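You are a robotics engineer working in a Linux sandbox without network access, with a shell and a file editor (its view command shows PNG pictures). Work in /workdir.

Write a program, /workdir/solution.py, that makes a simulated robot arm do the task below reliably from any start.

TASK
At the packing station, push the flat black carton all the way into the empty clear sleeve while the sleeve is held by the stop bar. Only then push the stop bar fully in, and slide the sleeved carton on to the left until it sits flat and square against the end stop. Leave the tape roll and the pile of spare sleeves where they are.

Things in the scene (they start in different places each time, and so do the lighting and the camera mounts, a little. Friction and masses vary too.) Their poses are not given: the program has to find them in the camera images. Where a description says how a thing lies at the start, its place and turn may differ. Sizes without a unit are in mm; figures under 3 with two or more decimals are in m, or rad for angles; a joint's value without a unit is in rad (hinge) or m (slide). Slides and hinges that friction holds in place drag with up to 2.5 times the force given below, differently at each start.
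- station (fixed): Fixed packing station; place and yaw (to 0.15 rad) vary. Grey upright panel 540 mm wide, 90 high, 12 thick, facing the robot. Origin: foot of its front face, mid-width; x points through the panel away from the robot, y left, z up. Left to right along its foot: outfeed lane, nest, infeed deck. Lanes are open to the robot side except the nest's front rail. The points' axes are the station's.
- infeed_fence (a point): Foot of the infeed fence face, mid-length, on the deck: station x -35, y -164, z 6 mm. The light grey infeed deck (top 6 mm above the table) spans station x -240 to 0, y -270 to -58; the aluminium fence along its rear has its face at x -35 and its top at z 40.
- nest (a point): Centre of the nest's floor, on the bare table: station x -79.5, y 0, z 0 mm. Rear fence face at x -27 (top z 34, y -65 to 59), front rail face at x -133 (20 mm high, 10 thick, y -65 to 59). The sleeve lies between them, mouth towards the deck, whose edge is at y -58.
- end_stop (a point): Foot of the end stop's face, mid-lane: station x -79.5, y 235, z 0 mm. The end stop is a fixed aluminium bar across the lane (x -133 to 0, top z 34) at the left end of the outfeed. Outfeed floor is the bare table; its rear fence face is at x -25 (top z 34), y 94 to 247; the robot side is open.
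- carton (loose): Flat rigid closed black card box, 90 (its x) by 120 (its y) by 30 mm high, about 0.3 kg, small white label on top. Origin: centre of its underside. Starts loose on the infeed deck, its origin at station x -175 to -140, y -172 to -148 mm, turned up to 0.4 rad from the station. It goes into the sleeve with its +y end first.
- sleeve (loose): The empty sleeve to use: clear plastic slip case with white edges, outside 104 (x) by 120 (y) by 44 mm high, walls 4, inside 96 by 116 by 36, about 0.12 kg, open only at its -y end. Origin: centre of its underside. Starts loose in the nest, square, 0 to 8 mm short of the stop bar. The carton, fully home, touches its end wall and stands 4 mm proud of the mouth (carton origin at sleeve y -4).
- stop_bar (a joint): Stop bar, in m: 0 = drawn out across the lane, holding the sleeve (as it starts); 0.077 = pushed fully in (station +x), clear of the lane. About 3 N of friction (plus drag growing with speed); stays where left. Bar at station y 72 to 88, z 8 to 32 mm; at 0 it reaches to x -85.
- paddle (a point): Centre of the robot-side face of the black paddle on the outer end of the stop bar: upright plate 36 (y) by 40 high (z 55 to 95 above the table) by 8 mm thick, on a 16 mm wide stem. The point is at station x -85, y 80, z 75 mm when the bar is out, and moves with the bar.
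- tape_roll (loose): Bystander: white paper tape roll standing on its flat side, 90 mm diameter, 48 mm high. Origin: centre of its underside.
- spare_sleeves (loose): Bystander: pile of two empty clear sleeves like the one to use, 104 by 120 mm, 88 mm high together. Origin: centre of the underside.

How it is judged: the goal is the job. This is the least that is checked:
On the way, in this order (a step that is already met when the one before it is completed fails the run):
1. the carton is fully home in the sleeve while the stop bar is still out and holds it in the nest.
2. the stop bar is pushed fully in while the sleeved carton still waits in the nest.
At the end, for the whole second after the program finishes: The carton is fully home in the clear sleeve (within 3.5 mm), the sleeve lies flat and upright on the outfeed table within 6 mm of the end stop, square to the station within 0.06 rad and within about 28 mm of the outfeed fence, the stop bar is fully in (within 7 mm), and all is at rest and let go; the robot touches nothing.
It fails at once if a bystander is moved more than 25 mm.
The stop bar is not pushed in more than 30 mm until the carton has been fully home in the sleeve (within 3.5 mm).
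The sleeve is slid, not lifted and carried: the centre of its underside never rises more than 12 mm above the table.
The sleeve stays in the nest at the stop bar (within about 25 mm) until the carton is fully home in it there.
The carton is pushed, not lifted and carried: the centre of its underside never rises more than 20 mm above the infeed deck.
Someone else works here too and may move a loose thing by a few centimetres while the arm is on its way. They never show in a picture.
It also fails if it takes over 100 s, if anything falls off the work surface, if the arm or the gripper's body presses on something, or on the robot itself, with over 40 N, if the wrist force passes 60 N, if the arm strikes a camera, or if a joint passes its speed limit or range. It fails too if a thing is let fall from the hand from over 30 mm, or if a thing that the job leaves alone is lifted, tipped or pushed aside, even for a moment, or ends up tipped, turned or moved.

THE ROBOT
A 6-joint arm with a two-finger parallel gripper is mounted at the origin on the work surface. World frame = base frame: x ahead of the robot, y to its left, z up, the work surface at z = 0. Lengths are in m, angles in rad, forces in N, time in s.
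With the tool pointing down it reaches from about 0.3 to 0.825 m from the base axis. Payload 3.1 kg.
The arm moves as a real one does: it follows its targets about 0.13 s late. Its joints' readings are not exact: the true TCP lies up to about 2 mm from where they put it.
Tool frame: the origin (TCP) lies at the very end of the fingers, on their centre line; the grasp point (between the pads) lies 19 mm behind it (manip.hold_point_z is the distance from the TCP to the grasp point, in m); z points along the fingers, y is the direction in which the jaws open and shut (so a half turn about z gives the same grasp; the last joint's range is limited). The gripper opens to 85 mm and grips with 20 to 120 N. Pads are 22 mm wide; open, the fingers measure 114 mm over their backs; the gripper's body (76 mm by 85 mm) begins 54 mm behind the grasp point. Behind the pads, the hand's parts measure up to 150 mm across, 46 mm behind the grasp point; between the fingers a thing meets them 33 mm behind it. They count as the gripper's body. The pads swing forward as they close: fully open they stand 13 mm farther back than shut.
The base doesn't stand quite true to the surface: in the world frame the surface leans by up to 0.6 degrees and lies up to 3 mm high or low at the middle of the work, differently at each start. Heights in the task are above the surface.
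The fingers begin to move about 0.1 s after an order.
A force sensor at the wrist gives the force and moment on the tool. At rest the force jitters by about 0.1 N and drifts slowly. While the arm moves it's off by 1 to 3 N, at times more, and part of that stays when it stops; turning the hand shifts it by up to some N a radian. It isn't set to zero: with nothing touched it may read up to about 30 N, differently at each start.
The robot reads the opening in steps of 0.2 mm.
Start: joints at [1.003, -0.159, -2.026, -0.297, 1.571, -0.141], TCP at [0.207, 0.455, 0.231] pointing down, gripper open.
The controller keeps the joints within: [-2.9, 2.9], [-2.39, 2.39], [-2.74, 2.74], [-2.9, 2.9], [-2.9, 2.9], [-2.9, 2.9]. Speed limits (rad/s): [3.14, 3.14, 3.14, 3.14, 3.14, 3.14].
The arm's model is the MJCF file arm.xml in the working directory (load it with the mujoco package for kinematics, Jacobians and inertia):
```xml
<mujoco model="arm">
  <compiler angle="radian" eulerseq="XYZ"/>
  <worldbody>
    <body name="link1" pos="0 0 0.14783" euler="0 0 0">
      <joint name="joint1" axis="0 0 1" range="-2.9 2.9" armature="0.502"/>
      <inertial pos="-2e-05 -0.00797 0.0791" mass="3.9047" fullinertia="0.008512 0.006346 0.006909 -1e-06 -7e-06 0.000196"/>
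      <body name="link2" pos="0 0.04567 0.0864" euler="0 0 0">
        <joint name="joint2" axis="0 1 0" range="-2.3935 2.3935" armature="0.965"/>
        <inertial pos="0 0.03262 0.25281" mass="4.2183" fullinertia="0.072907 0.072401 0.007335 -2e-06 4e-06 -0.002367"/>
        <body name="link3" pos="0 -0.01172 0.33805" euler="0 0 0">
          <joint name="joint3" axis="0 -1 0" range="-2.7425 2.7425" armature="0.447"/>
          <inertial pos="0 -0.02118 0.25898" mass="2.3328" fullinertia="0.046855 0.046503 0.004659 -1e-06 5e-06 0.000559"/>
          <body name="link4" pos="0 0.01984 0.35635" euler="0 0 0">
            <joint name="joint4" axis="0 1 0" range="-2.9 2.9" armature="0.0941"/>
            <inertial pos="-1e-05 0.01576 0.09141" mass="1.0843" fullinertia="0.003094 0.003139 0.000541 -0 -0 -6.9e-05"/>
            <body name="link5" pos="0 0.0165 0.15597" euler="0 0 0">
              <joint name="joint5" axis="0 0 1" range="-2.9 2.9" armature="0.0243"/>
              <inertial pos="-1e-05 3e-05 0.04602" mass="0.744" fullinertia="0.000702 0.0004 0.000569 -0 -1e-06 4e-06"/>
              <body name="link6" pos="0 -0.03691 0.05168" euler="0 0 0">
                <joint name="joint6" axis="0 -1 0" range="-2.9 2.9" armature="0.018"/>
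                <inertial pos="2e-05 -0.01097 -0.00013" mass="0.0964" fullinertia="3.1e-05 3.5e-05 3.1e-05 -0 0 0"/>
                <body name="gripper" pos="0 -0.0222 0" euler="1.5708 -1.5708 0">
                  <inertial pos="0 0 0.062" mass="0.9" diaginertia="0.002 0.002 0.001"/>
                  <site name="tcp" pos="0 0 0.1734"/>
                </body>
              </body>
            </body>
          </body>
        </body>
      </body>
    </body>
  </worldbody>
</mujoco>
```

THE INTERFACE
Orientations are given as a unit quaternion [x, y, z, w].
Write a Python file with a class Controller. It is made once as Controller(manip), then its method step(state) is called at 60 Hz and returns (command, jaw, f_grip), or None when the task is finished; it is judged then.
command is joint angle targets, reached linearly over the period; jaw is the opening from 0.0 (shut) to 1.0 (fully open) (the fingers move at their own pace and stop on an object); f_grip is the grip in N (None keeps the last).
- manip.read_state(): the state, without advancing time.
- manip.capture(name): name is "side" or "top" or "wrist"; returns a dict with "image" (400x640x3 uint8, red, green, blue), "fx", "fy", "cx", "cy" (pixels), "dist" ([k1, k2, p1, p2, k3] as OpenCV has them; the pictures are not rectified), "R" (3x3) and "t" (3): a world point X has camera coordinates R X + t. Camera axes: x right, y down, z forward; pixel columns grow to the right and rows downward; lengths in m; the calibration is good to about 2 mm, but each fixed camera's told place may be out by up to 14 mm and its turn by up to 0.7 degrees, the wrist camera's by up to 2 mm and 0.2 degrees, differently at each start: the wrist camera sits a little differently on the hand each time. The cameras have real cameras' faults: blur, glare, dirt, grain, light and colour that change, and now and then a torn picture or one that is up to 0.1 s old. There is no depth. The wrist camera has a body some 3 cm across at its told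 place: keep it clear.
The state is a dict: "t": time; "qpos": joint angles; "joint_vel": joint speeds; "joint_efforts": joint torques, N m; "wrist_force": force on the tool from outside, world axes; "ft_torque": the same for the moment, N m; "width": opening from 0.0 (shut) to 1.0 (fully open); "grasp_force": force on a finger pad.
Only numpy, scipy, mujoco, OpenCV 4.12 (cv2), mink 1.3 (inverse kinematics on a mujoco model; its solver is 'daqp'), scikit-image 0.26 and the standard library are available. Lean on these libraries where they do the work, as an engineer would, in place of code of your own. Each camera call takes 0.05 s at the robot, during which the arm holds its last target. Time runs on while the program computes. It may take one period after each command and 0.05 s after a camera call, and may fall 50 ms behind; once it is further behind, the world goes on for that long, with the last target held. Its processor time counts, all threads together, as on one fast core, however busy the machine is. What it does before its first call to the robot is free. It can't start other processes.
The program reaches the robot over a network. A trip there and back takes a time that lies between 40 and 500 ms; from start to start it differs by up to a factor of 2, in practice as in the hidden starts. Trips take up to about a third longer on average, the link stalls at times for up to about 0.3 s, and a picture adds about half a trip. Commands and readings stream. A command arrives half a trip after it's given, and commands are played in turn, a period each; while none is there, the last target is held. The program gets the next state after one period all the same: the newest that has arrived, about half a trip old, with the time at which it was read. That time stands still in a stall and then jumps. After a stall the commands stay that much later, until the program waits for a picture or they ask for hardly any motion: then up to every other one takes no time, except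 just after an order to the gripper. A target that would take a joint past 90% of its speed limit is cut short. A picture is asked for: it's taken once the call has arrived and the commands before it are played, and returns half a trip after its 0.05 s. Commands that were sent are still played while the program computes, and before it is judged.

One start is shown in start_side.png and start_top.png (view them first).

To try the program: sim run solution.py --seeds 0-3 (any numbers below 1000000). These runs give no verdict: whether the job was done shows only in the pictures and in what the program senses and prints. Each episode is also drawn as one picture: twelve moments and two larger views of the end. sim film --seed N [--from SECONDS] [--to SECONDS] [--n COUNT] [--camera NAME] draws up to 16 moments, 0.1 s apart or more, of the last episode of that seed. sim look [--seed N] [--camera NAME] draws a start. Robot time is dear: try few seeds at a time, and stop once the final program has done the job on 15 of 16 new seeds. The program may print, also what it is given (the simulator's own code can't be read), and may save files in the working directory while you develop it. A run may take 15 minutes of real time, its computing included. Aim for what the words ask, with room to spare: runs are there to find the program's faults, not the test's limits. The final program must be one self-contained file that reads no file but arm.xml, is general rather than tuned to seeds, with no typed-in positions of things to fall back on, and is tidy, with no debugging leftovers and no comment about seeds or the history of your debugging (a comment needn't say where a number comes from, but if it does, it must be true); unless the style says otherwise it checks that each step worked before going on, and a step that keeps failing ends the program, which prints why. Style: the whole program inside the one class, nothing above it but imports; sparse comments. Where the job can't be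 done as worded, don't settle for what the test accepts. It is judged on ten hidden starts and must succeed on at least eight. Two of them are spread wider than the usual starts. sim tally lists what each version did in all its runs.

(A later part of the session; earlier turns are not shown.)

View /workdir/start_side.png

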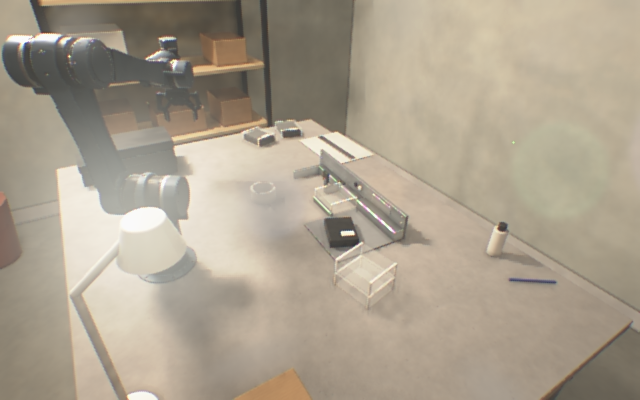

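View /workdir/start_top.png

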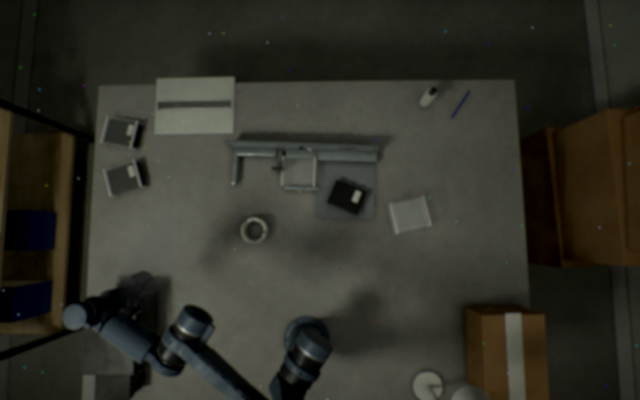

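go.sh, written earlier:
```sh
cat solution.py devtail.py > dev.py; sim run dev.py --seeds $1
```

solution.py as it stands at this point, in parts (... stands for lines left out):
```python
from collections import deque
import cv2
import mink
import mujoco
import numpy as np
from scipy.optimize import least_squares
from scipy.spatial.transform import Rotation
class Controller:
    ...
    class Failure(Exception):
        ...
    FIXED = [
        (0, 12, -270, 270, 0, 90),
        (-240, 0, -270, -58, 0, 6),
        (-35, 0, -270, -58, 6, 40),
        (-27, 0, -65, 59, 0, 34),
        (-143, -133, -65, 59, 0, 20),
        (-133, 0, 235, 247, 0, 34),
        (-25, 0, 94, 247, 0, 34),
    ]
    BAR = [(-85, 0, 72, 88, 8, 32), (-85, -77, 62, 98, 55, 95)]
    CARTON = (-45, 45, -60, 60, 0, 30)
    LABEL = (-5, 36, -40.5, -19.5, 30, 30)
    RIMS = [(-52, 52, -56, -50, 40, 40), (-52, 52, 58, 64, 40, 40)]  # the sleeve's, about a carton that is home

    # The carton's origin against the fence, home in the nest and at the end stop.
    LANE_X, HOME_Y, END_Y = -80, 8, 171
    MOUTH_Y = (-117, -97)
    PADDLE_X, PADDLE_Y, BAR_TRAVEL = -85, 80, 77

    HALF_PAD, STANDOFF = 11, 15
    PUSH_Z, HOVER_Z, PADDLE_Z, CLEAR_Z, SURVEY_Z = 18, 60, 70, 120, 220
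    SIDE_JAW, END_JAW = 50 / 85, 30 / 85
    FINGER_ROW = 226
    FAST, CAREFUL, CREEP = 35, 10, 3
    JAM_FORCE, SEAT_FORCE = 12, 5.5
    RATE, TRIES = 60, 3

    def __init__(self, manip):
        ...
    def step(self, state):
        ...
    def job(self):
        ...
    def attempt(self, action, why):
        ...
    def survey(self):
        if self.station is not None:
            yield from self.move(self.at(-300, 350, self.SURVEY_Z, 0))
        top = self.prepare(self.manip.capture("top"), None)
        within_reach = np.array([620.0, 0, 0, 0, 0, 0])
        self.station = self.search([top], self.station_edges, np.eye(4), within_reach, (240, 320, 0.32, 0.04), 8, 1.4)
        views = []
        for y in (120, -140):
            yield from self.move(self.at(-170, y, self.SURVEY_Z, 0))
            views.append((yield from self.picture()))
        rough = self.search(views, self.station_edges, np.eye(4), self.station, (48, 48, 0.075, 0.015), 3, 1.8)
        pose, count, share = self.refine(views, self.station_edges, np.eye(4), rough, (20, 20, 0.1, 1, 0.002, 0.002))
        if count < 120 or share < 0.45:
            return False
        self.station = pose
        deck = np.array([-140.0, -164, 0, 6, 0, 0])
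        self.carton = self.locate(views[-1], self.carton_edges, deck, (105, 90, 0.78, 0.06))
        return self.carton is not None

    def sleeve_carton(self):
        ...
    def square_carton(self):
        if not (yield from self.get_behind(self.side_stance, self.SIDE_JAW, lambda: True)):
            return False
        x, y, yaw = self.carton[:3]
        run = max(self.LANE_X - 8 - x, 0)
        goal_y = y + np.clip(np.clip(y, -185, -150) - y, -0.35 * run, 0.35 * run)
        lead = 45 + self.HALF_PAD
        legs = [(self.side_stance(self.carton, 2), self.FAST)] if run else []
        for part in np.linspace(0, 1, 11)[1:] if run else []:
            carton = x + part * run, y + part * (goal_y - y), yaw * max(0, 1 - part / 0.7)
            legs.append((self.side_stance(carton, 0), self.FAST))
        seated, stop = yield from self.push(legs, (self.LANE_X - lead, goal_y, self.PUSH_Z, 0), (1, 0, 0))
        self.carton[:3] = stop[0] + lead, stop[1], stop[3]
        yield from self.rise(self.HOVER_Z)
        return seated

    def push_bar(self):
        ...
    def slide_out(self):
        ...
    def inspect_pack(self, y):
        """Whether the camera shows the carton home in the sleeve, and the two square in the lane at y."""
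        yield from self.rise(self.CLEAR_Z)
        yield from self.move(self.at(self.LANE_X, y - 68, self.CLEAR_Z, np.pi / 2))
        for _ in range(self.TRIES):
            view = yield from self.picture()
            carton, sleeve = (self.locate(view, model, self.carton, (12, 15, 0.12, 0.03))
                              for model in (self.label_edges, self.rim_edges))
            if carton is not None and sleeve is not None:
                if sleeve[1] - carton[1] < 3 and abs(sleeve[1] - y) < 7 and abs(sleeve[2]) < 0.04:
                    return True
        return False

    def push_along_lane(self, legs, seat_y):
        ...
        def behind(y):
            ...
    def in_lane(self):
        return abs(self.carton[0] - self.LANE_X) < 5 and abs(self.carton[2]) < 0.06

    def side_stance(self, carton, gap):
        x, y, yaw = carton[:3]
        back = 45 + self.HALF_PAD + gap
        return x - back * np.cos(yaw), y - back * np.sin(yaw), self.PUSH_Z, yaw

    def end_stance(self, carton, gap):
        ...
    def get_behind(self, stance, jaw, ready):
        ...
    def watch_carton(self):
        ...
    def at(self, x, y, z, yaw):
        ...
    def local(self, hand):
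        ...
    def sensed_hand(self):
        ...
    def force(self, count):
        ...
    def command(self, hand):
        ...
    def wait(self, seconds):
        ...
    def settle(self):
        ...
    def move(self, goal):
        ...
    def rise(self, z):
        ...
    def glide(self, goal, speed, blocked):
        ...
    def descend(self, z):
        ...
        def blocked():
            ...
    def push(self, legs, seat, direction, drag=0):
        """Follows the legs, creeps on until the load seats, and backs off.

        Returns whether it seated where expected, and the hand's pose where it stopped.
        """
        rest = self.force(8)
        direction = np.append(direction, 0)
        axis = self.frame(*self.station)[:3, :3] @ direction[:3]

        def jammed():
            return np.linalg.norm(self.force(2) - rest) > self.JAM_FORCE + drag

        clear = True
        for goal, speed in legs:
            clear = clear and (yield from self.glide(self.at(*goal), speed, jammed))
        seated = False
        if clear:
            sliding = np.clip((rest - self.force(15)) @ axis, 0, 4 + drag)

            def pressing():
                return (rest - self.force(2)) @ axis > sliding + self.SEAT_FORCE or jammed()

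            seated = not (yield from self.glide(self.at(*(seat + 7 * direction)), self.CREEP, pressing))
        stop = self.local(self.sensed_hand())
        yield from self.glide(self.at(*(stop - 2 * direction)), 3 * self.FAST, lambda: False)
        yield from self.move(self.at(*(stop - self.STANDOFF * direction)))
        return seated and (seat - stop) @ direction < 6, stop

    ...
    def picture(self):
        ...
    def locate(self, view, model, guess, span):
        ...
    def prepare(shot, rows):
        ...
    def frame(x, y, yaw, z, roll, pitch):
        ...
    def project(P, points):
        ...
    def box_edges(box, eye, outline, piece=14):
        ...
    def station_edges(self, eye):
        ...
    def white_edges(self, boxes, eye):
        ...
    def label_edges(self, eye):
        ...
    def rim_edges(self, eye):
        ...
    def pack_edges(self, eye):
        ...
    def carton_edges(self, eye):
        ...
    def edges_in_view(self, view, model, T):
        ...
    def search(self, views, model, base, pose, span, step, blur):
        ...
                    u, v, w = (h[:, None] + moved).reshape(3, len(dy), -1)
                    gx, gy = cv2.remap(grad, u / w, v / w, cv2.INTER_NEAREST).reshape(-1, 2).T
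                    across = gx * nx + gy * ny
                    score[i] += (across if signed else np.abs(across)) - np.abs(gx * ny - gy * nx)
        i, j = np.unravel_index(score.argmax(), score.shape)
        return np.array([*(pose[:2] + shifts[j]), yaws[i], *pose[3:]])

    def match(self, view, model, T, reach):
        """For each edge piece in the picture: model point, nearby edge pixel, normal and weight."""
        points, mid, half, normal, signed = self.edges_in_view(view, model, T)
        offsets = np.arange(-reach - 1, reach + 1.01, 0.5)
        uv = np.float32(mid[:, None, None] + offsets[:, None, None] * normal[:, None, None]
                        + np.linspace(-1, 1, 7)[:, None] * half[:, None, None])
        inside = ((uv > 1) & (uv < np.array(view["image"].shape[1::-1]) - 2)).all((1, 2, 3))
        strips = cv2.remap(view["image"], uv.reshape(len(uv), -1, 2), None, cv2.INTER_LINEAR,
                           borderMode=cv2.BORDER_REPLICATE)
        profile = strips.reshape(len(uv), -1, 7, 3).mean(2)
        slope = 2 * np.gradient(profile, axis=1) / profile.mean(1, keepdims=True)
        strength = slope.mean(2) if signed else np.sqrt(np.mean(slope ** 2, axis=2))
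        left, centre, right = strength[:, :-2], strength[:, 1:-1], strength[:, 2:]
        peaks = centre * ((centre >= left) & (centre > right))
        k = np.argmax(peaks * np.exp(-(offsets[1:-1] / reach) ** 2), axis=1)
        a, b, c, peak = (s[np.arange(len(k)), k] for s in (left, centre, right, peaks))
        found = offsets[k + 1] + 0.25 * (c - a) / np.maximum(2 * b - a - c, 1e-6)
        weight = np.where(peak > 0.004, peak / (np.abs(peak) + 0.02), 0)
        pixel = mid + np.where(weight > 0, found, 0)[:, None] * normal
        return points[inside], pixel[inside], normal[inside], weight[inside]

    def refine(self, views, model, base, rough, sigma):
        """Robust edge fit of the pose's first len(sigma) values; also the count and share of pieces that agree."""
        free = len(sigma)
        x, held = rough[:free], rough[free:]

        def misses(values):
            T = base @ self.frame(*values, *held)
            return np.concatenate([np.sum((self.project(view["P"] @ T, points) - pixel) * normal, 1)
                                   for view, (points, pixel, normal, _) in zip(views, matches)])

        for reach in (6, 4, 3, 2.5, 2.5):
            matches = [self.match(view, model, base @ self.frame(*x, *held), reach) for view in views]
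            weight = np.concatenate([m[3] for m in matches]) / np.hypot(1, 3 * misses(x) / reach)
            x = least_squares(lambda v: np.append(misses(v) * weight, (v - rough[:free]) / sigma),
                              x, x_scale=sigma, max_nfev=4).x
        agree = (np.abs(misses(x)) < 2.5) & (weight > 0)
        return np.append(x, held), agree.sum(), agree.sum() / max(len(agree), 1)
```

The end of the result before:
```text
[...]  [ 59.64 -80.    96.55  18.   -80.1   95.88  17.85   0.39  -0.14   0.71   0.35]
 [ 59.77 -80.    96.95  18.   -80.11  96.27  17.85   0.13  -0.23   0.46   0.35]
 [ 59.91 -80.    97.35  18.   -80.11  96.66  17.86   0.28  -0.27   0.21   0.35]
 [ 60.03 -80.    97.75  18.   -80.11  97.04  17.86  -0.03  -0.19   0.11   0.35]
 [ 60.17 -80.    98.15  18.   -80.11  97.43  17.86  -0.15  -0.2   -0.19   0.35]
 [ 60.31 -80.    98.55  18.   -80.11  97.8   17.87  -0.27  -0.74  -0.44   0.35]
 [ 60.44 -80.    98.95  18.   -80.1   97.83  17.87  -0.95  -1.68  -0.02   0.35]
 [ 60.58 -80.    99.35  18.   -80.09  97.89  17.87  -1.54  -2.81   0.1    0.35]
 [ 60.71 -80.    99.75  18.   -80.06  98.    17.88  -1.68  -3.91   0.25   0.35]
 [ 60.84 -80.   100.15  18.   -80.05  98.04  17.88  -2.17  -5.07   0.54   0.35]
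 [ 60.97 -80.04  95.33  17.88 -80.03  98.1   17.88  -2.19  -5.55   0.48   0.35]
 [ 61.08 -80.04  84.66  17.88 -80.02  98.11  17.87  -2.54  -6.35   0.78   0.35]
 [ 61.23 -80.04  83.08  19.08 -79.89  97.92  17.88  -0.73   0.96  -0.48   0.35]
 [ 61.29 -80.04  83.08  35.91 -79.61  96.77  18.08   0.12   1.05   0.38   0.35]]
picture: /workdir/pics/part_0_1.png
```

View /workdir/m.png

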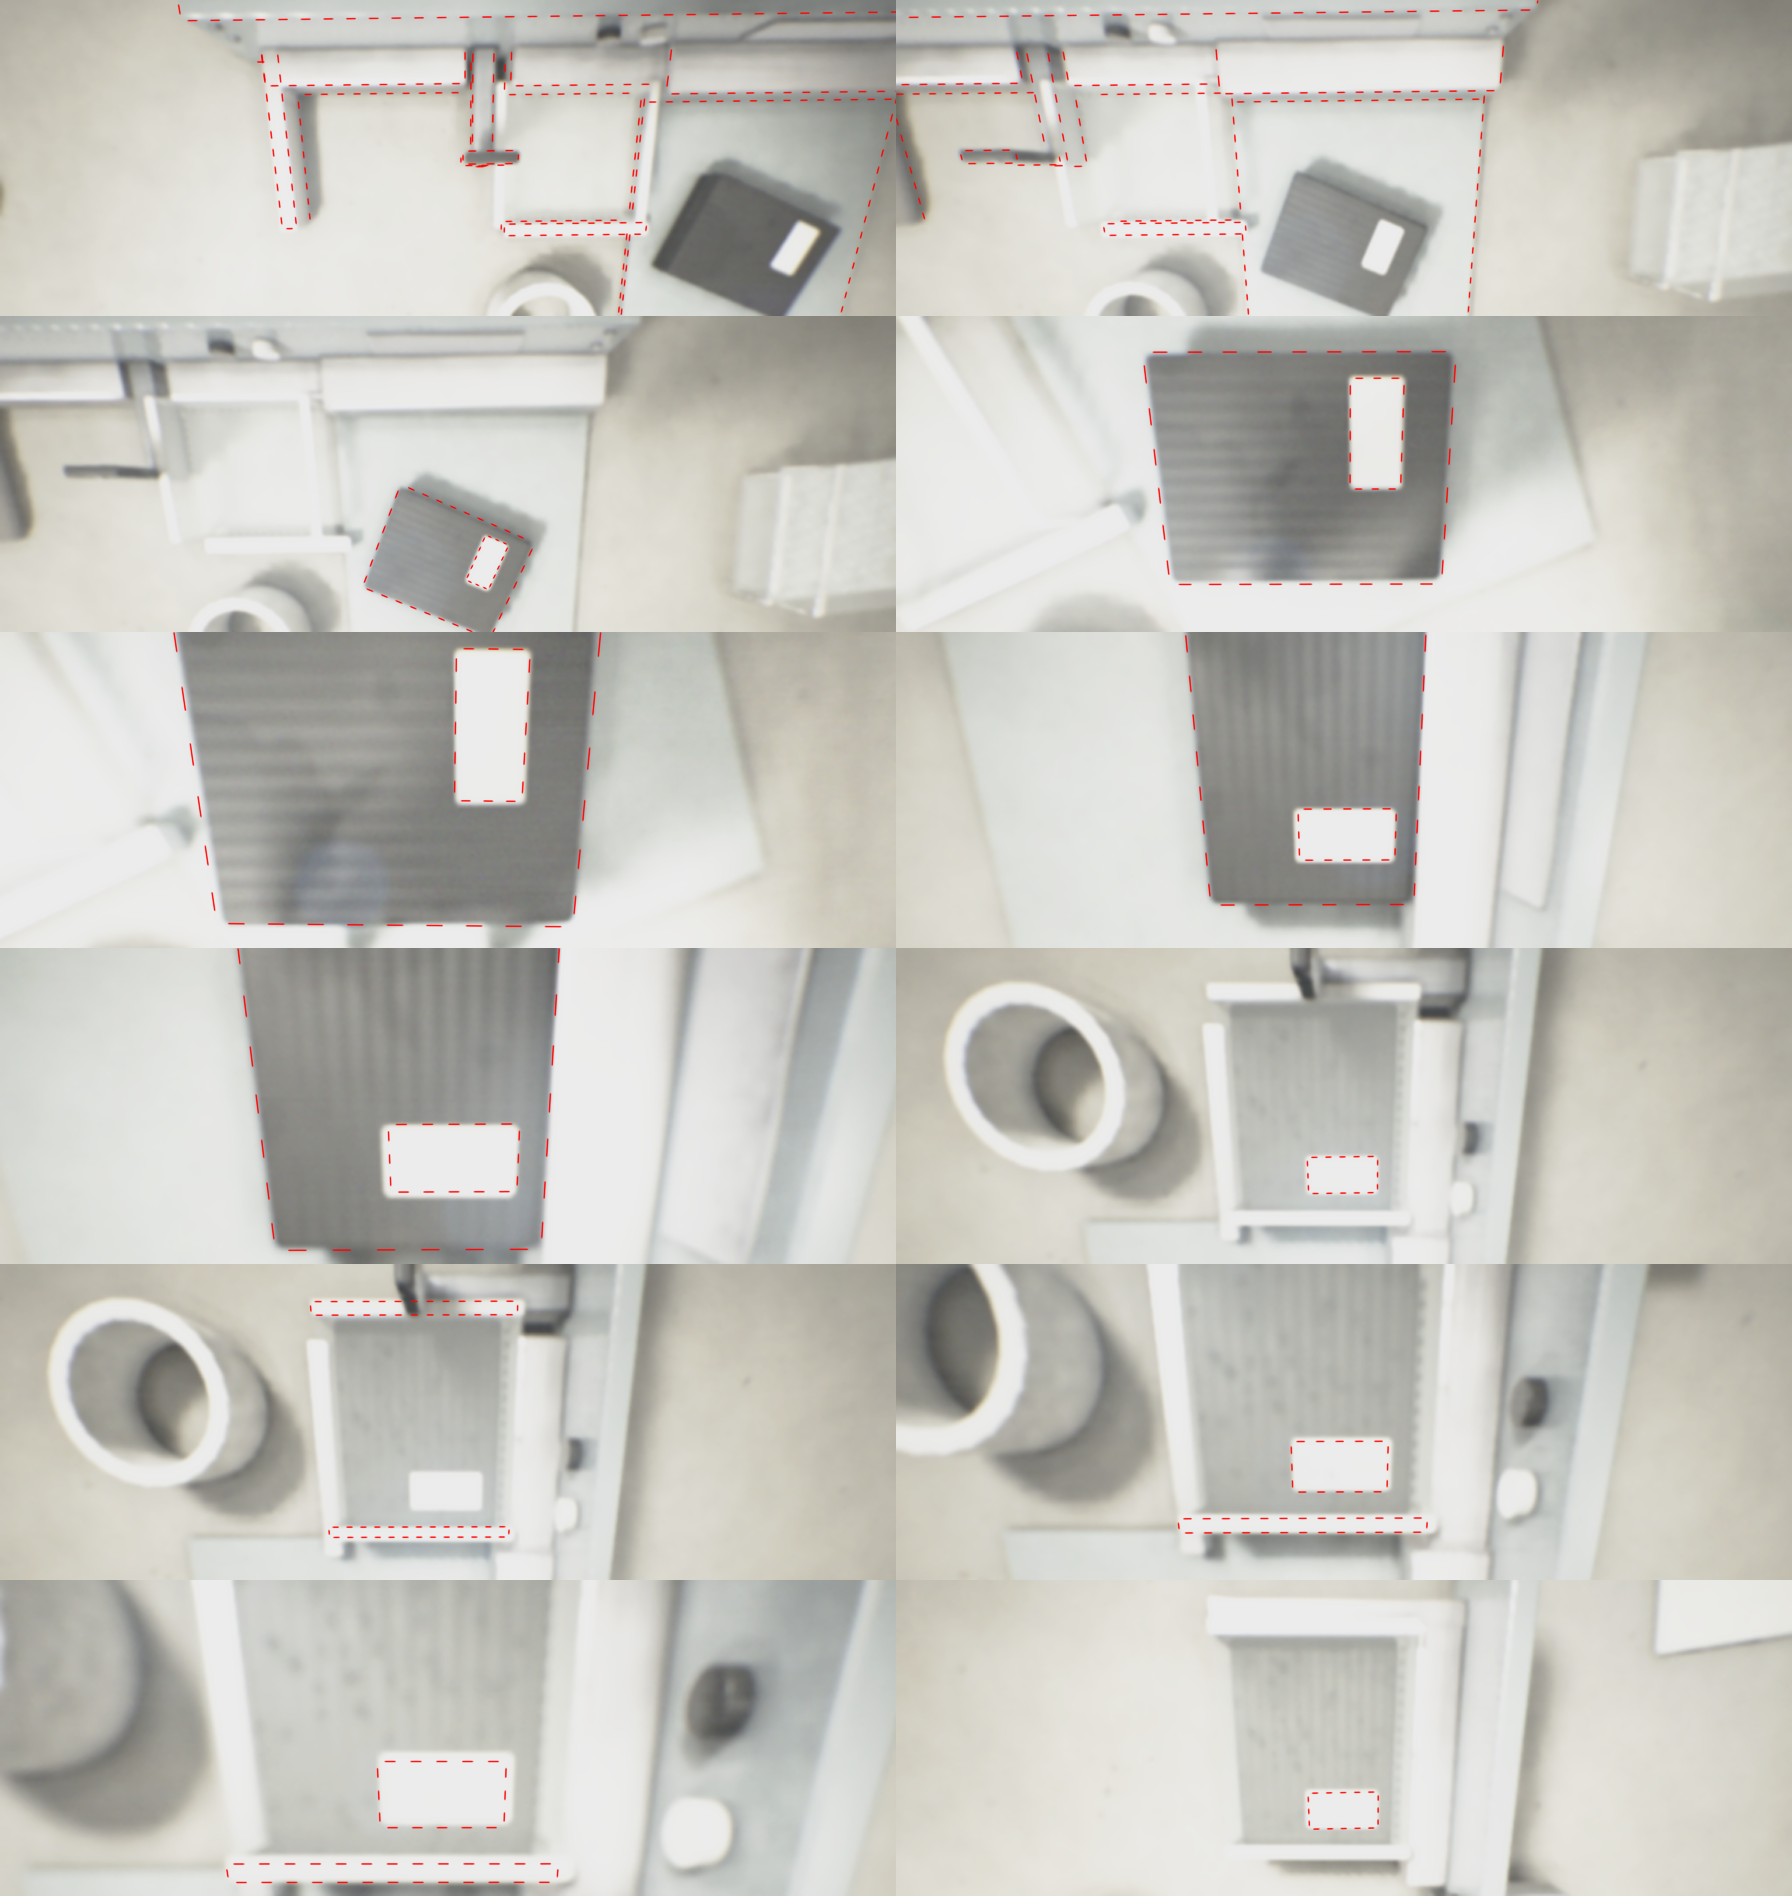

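```bash
cd /workdir; python - <<'E'
s=open('solution.py').read()
def rep(a,b):
    global s
    assert s.count(a)==1,a
    s=s.replace(a,b)
i=s.index("    def refine(")
s=s[:i]+'''    def refine(self, views, model, base, rough, sigma):
        """Robust edge fit of the pose's first len(sigma) values; also the count and share of pieces that agree.

        One more unknown is the bloom: how many pixels bright areas spread over dark ones.
        """
        start, held = np.append(rough[:len(sigma)], 0), rough[len(sigma):]
        x, sigma = start, np.append(sigma, 2)

        def misses(values):
            T = base @ self.frame(*values[:-1], *held)
            return np.concatenate([np.sum((self.project(view["P"] @ T, points) - pixel) * normal, 1)
                                   - signed * values[-1]
                                   for view, (points, pixel, normal, _, signed) in zip(views, matches)])

        for reach in (7, 5, 3, 2.5, 2.5):
            matches = [self.match(view, model, base @ self.frame(*x[:-1], *held), x[-1], reach) for view in views]
            weight = np.concatenate([m[3] for m in matches]) / np.hypot(1, 3 * misses(x) / reach)
            x = least_squares(lambda v: np.append(misses(v) * weight, (v - start) / sigma),
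                              x, x_scale=sigma, max_nfev=4).x
        agree = (np.abs(misses(x)) < 2.5) & (weight > 0)
        return np.append(x[:-1], held), agree.sum(), agree.sum() / max(len(agree), 1)
'''
rep("def match(self, view, model, T, reach):","def match(self, view, model, T, bloom, reach):")
rep("nearby edge pixel, normal and weight.","nearby edge pixel, normal and weight; and whether signed.")
rep("        offsets = np.arange(-reach","        mid = mid - signed * bloom * normal\n        offsets = np.arange(-reach")
rep("normal[inside], weight[inside]","normal[inside], weight[inside], signed")
rep("return x - back * np.cos(yaw), y - back * np.sin(yaw), self.PUSH_Z, yaw","return x - back * np.cos(yaw), min(y - back * np.sin(yaw), self.CLEAR_OF_RAIL_Y), self.PUSH_Z, yaw")
rep("    HALF_PAD, STANDOFF = 11, 15\n","    HALF_PAD, STANDOFF, CLEAR_OF_RAIL_Y = 11, 15, -118\n")
rep("        lead = 45 + self.HALF_PAD\n","")
rep("""(self.LANE_X - lead, goal_y, self.PUSH_Z, 0), (1, 0, 0))
        self.carton[:3] = stop[0] + lead, stop[1], stop[3]""","""self.side_stance((self.LANE_X, goal_y, 0), 0), (1, 0, 0))
        self.carton[:3] = stop[0] + 45 + self.HALF_PAD, goal_y, stop[3]""")
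rep("seat + 7 * direction","seat + 9 * direction")
rep("(seat - stop) @ direction < 6","abs((seat - stop) @ direction) < 7")
rep("abs(sleeve[1] - y) < 7","abs(sleeve[1] - y) < 8")
open('solution.py','w').write(s)
E
cat > replay.py <<'E'
import pickle,sys,numpy as np
from solution import Controller
V=Controller(None);np.set_printoptions(precision=3,suppress=True)
for f in sys.argv[1:]:
  L,F=pickle.load(open(f,'rb'));print(f)
  for views,name,base,pose,prev in F:
    views=[dict(v,image=np.float32(v['image'])+30) for v in views]
    if name=='station_edges': continue
    g=pose.copy();g[:2]=np.round(g[:2]/3)*3
    r=V.refine(views,getattr(V,name),base,g,(10,10,.2));print(name,pose[:3],r[0][:3],r[1],round(r[2],2))
E
python replay.py data/r_591_62.pkl;  sh go.sh 2-5
```

```text
data/r_591_62.pkl
carton_edges [-155.053 -150.296   -0.409] [-155.202 -150.043   -0.408] 42 1.0
carton_edges [-155.179 -150.097   -0.405] [-154.78  -150.366   -0.403] 46 1.0
carton_edges [-153.758 -150.454   -0.417] [-154.499 -150.456   -0.408] 34 0.97
carton_edges [ -77.207 -152.478    0.004] [ -77.29  -152.843   -0.003] 36 1.0
carton_edges [ -76.749 -152.072    0.005] [ -77.255 -152.942   -0.006] 25 0.74
label_edges [-79.733   5.225   0.016] [-79.705   5.475   0.001] 16 1.0
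rim_edges [-79.94    6.451   0.003] [-78.816   5.792  -0.006] 53 0.95
pack_edges [-80.329   4.589   0.004] [-79.276   5.403  -0.001] 43 0.98
pack_edges [-80.542   3.723   0.001] [-79.203   5.23    0.001] 43 0.98
label_edges [-79.31  167.002   0.019] [-79.655 168.192   0.   ] 16 1.0
rim_edges [-80.849 168.424  -0.005] [-80.276 168.664  -0.005] 41 0.73
label_edges [-79.429 167.189   0.019] [-79.669 168.165   0.001] 16 1.0
rim_edges [-76.307 168.587  -0.004] [-76.747 168.677  -0.004] 44 0.79
seed 2: ran (67.11 s, 0.44 s of it while the program computed)
  peaks (forces smoothed over 0.04 s; joint_speed as a share of its limit): {'wrist_N': 27.46, 'joint_speed': 0.67}
  printed:
    5.0 stat [652.414  58.464  -0.128   1.432   0.001   0.001] n=387 0.94 top [668.    64.    -0.12]
    5.0 cart [-164.137 -156.391   -0.293] n=34 0.89 
    7.6 cart [-164.997 -156.068   -0.285] n=37 0.80 
    9.9 cart [-163.972 -155.882   -0.304] n=24 0.69 
    17.2 PUSH True over=2.8 peak=[-12.9  -0.    9.7] med=[-0.9 -0.   0.1]
    19.9 cart [ -76.218 -158.862   -0.011] n=35 0.97 
    22.3 cart [ -75.69  -159.018   -0.003] n=24 0.71 
    33.1 PUSH True over=-0.1 peak=[-3.2 -8.6  3.9] med=[-0.3 -1.3  0.4]
    35.1 labe [-79.3     6.508  -0.007] n=16 1.00 
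    35.1 rim_ [-78.071   6.45   -0.   ] n=54 0.96 
    47.6 PUSH True over=1.2 peak=[-22.5  -5.6  15.4] med=[-7.3 -1.4  5.7]
    51.0 pack [-79.039   6.218  -0.001] n=43 0.98 
    53.2 pack [-78.974   6.444  -0.003] n=42 0.95 
    63.1 PUSH True over=-0.2 peak=[-5.9 -9.5  7.1] med=[-0.1 -1.8  1.5]
    65.0 labe [-79.2   169.058  -0.001] n=16 1.00 
    65.0 rim_ [-78.366 169.194  -0.   ] n=45 0.80 
    Done
    data/r_652_58.pkl
seed 3: ran (62.35 s, 0.53 s of it while the program computed)
  peaks (forces smoothed over 0.04 s; joint_speed as a share of its limit): {'wrist_N': 29.9, 'joint_speed': 0.68}
  printed:
    4.2 stat [607.911  97.949   0.021  -0.016   0.002  -0.001] n=348 0.96 top [596.    88.     0.04]
    4.2 cart [-149.909 -169.233    0.011] n=46 1.00 
    6.7 cart [-149.996 -169.775    0.01 ] n=46 1.00 
    9.0 cart [-149.027 -169.446   -0.009] n=27 0.77 
    14.9 PUSH True over=0.1 peak=[-14.1   1.7  12.9] med=[-2.2 -0.   2.2]
    17.8 cart [ -79.536 -170.476   -0.012] n=34 0.94 
    20.1 cart [ -79.067 -170.617   -0.006] n=29 0.85 
    30.7 PUSH True over=-0.6 peak=[-1.3 -8.6 -0.8] med=[-1.  -1.7 -0.6]
    32.4 labe [-82.543   7.141  -0.001] n=16 1.00 
    32.4 rim_ [-80.484   7.092   0.002] n=53 0.95 
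    43.4 PUSH True over=-1.6 peak=[-24.1  -3.7  18.2] med=[-7.7 -0.9  6.9]
    46.7 pack [-82.079   7.045   0.   ] n=43 0.98 
    49.0 pack [-81.788   7.279  -0.003] n=42 0.95 
    58.4 PUSH True over=-0.9 peak=[-2.3 -9.4  6.1] med=[-0.2 -1.7  0.2]
    60.3 labe [-82.294 169.825   0.003] n=16 1.00 
    60.3 rim_ [-80.637 170.092  -0.002] n=56 1.00 
    Done
    data/r_608_98.pkl
seed 4: ran (62.51 s, 0.34 s of it while the program computed)
  peaks (forces smoothed over 0.04 s; joint_speed as a share of its limit): {'wrist_N': 21.45, 'joint_speed': 0.68}
  printed:
    4.5 stat [608.07   41.514  -0.13    0.946  -0.001   0.001] n=340 0.96 top [604.    48.    -0.12]
    4.5 cart [-142.827 -158.487   -0.025] n=46 1.00 
    6.6 cart [-143.037 -159.092   -0.015] n=46 1.00 
    8.8 cart [-142.373 -159.085   -0.025] n=35 1.00 
    15.0 PUSH True over=1.7 peak=[-16.9   1.1  13.9] med=[-1.9  0.1  1.1]
    17.6 cart [ -78.549 -159.082   -0.005] n=36 1.00 
    19.7 cart [ -78.048 -159.037   -0.007] n=34 1.00 
    30.1 PUSH True over=-0.2 peak=[-1.6 -7.8  0.6] med=[-0.8 -2.   0.1]
    32.1 labe [-81.007   7.594   0.005] n=16 1.00 
    32.1 rim_ [-79.858   7.855   0.004] n=53 0.95 
    43.3 PUSH True over=0.5 peak=[-18.7  -1.8   9.2] med=[-3.4  2.2 -0.3]
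    46.6 pack [-80.681   7.733   0.002] n=41 0.93 
    49.1 pack [-80.166   7.709   0.002] n=40 0.91 
    58.8 PUSH True over=-0.3 peak=[ -5.3 -10.1   9.3] med=[-0.2 -2.3  0.1]
    60.6 labe [-80.49  170.431   0.005] n=16 1.00 
    60.6 rim_ [-79.69  170.569   0.003] n=55 0.98 
    Done
    data/r_608_42.pkl
seed 5: ran (64.35 s, 0.43 s of it while the program computed)
  peaks (forces smoothed over 0.04 s; joint_speed as a share of its limit): {'wrist_N': 21.45, 'joint_speed': 0.66}
  printed:
    4.5 stat [675.381  11.918  -0.068  -0.497   0.002   0.   ] n=341 0.95 top [676.     8.    -0.08]
    4.5 cart [-172.494 -148.167   -0.228] n=39 0.95 
    7.0 cart [-172.506 -148.917   -0.217] n=46 1.00 
    9.3 cart [-171.942 -148.652   -0.238] n=27 0.77 
    16.0 PUSH True over=-0.3 peak=[-15.3   2.6  12. ] med=[-1.   0.   0.3]
    18.6 cart [ -79.304 -149.176   -0.006] n=36 1.00 
    20.9 cart [ -78.845 -149.236   -0.002] n=27 0.79 
    31.2 PUSH True over=-0.1 peak=[-1.3 -7.5  2.3] med=[-0.2 -0.8  0.1]
    33.1 labe [-81.951   9.175  -0.002] n=16 1.00 
    33.1 rim_ [-80.803   9.315  -0.002] n=53 0.95 
    44.5 PUSH True over=-1.4 peak=[-19.2   0.9  10.6] med=[-4.3  0.3  1.8]
    48.0 pack [-81.588   8.91   -0.   ] n=44 1.00 
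    50.3 pack [-81.301   9.116  -0.003] n=43 0.98 
    60.4 PUSH True over=-0.2 peak=[-4.2 -8.5  4.7] med=[-0.  -1.4  1. ]
    62.3 labe [-81.77  171.906   0.   ] n=16 1.00 
    62.3 rim_ [-81.372 171.961   0.002] n=48 0.86 
    Done
    data/r_675_12.pkl
seed 2 drawn, picture: /workdir/pics/film_12_2.png
seed 3 drawn, picture: /workdir/pics/film_12_3.png
seed 4 drawn, picture: /workdir/pics/film_12_4.png
seed 5 drawn, picture: /workdir/pics/film_12_5.png
4 run
```

```bash
cd /workdir; python - <<'E'
s=open('solution.py').read()
def rep(a,b):
    global s
    assert s.count(a)==1,a
    s=s.replace(a,b)
rep("""        back = 45 + self.HALF_PAD + gap
        return x - back * np.cos(yaw), min(y - back * np.sin(yaw), self.CLEAR_OF_RAIL_Y), self.PUSH_Z, yaw
""","""        offset = -45 - self.HALF_PAD - gap, min(0, self.CLEAR_OF_RAIL_Y - y), 0, 1
        x, y = (self.frame(x, y, yaw, 0, 0, 0) @ offset)[:2]
        return x, y, self.PUSH_Z, yaw
""")
rep("abs(self.carton[0] - self.LANE_X) < 5 and","self.carton[0] > self.LANE_X - 6 and")
open('solution.py','w').write(s)
E
cat > fault.py <<'E'

Dev=Controller
class Controller(Dev):
    first=True
    def survey(s):
        r=yield from super().survey()
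        s.carton[:3]+=(28,-25,0.2); return r
    def push(s,legs,seat,direction,drag=0):
        if s.first:
            s.first=False
            for g,v in legs: yield from s.glide(s.at(*g),v,lambda:False)
            yield from s.glide(s.at(*(np.array(seat)-(5,0,0,0))),10,lambda:False)
            yield from s.settle()
            yield from s.move(s.at(*(np.array(seat)-(20,0,0,0))))
            s.lie=True
            return True,np.array(seat)
        return (yield from super().push(legs,seat,direction,drag))
    def in_lane(s): return True
E
cat solution.py devtail.py fault.py > devf.py; sim run devf.py --seeds 6-7
for s in $(seq 100 123); do sim look --seed $s --camera top; done > looks.txt
cat > t4.py <<'E'
import pickle,glob,cv2,numpy as np
from solution import Controller
V=Controller(None);c=pickle.load(open(sorted(glob.glob('data/p*'))[0],'rb'))[0];out=[]
for l in open('looks.txt'):
    im=cv2.imread(l.split()[-1]);c['image']=im[...,::-1].copy();v=V.prepare(c,None)
    p=V.search([v],V.station_edges,np.eye(4),np.array([620,0,0,0,0,0.]),(240,320,.32,.04),8,1.4)
    im=cv2.resize(im,None,fx=1.5,fy=1.5)
    for m in V.edges_in_view(v,V.station_edges,V.frame(*p))[1][::2]: im[int(m[1]*1.5),int(m[0]*1.5):int(m[0]*1.5)+2]=(0,0,255)
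    out.append(im[170:420,280:700])
cv2.imwrite('m.png',np.vstack([np.hstack(out[i:i+4]) for i in range(0,24,4)]))
E
python t4.py
```

View /workdir/m.png

```text
seed 6: ran (84.69 s, 0.32 s of it while the program computed)
  peaks (forces smoothed over 0.04 s; joint_speed as a share of its limit): {'wrist_N': 26.39, 'joint_speed': 0.67}
  printed:
    4.5 stat [695.159 -24.799  -0.04    2.198   0.      0.002] n=325 0.92 top [692. -24.  -0.]
    4.5 cart [-149.747 -169.016    0.273] n=46 1.00 
    7.0 cart [-149.51  -169.329    0.277] n=43 1.00 
    8.5 cart [-149.667 -169.644    0.277] n=46 1.00 
    10.7 cart [-148.999 -169.636    0.272] n=35 1.00 
    17.4 cart [ -84.112 -168.969   -0.005] n=33 0.92 
    19.6 cart [ -84.504 -169.162   -0.004] n=33 0.97 
    24.2 PUSH False over=-114.3 peak=[  4.6 -17.5  -1.4] med=[-0.  -0.6 -0.8]
    26.9 cart [ -86.33  -107.431   -0.   ] n=46 1.00 
    29.1 cart [ -86.343 -107.473    0.001] n=37 1.00 
    35.8 PUSH True over=2.0 peak=[-14.8   2.7  10.3] med=[-0.3  0.1  0.1]
    38.6 cart [ -77.75  -107.436   -0.006] n=36 1.00 
    40.9 cart [ -77.358 -107.045   -0.003] n=31 0.91 
    50.0 PUSH True over=-0.2 peak=[-1.9 -7.5  0.8] med=[-0. -1.  0.]
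    52.4 labe [-80.009   7.267   0.003] n=16 1.00 
    52.4 rim_ [-77.539   7.2     0.006] n=54 0.96 
    64.7 PUSH True over=1.6 peak=[-23.4  -0.6  14. ] med=[-7.5  0.2  4.8]
    68.1 pack [-79.829   7.109   0.006] n=41 0.93 
    70.5 pack [-79.288   6.901   0.   ] n=41 0.93 
    80.5 PUSH True over=-0.3 peak=[-3.7 -8.5  3.1] med=[-0.1 -1.3  0.2]
    82.7 labe [-80.845 170.026   0.005] n=16 1.00 
    82.7 rim_ [-79.358 170.939  -0.003] n=55 0.98 
    Done
    data/r_695_-25.pkl
seed 7: ran (51.07 s, 0.88 s of it while the program computed)
  peaks (forces smoothed over 0.04 s; joint_speed as a share of its limit): {'wrist_N': 26.62, 'joint_speed': 0.62}
  printed:
    5.2 stat [556.76  -13.732  -0.093   1.341   0.001  -0.   ] n=285 0.69 top [572.   -16.    -0.08]
    5.2 cart [-132.451 -161.579   -0.172] n=46 1.00 
    8.2 cart [-131.971 -161.546   -0.172] n=37 1.00 
    9.7 cart [-132.097 -161.782   -0.171] n=46 1.00 
    12.3 cart [-131.321 -161.634   -0.18 ] n=31 0.89 
    18.1 cart [ -86.888 -163.2      0.015] n=26 0.72 
    19.0 cart [ -86.375 -162.896   -0.002] n=29 0.81 
    21.5 cart [ -86.177 -162.888   -0.004] n=29 0.85 
    24.3 PUSH False over=-134.0 peak=[  5.8 -26.3   1.5] med=[ 0.1 -0.8 -0.5]
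    26.9 cart [ -84.815 -125.488    0.005] n=39 0.85 
    29.5 cart [ -84.743 -125.685    0.01 ] n=33 0.97 
    38.2 PUSH False over=7.8 peak=[-1.9  0.3  1.3] med=[-1.2 -0.  -0.1]
    39.4 cart [ -71.825 -125.583    0.   ] n=44 0.96 
    41.9 cart [ -71.448 -125.708    0.001] n=35 1.00 
    48.3 PUSH False over=7.8 peak=[ 0.   0.  -0.6] med=[-0.  -0.  -0.1]
    Stopped: the carton would not go home in the sleeve
    data/r_557_-14.pkl
seed 6 drawn, picture: /workdir/pics/film_14_6.png
seed 7 drawn, picture: /workdir/pics/film_14_7.png
2 run
```

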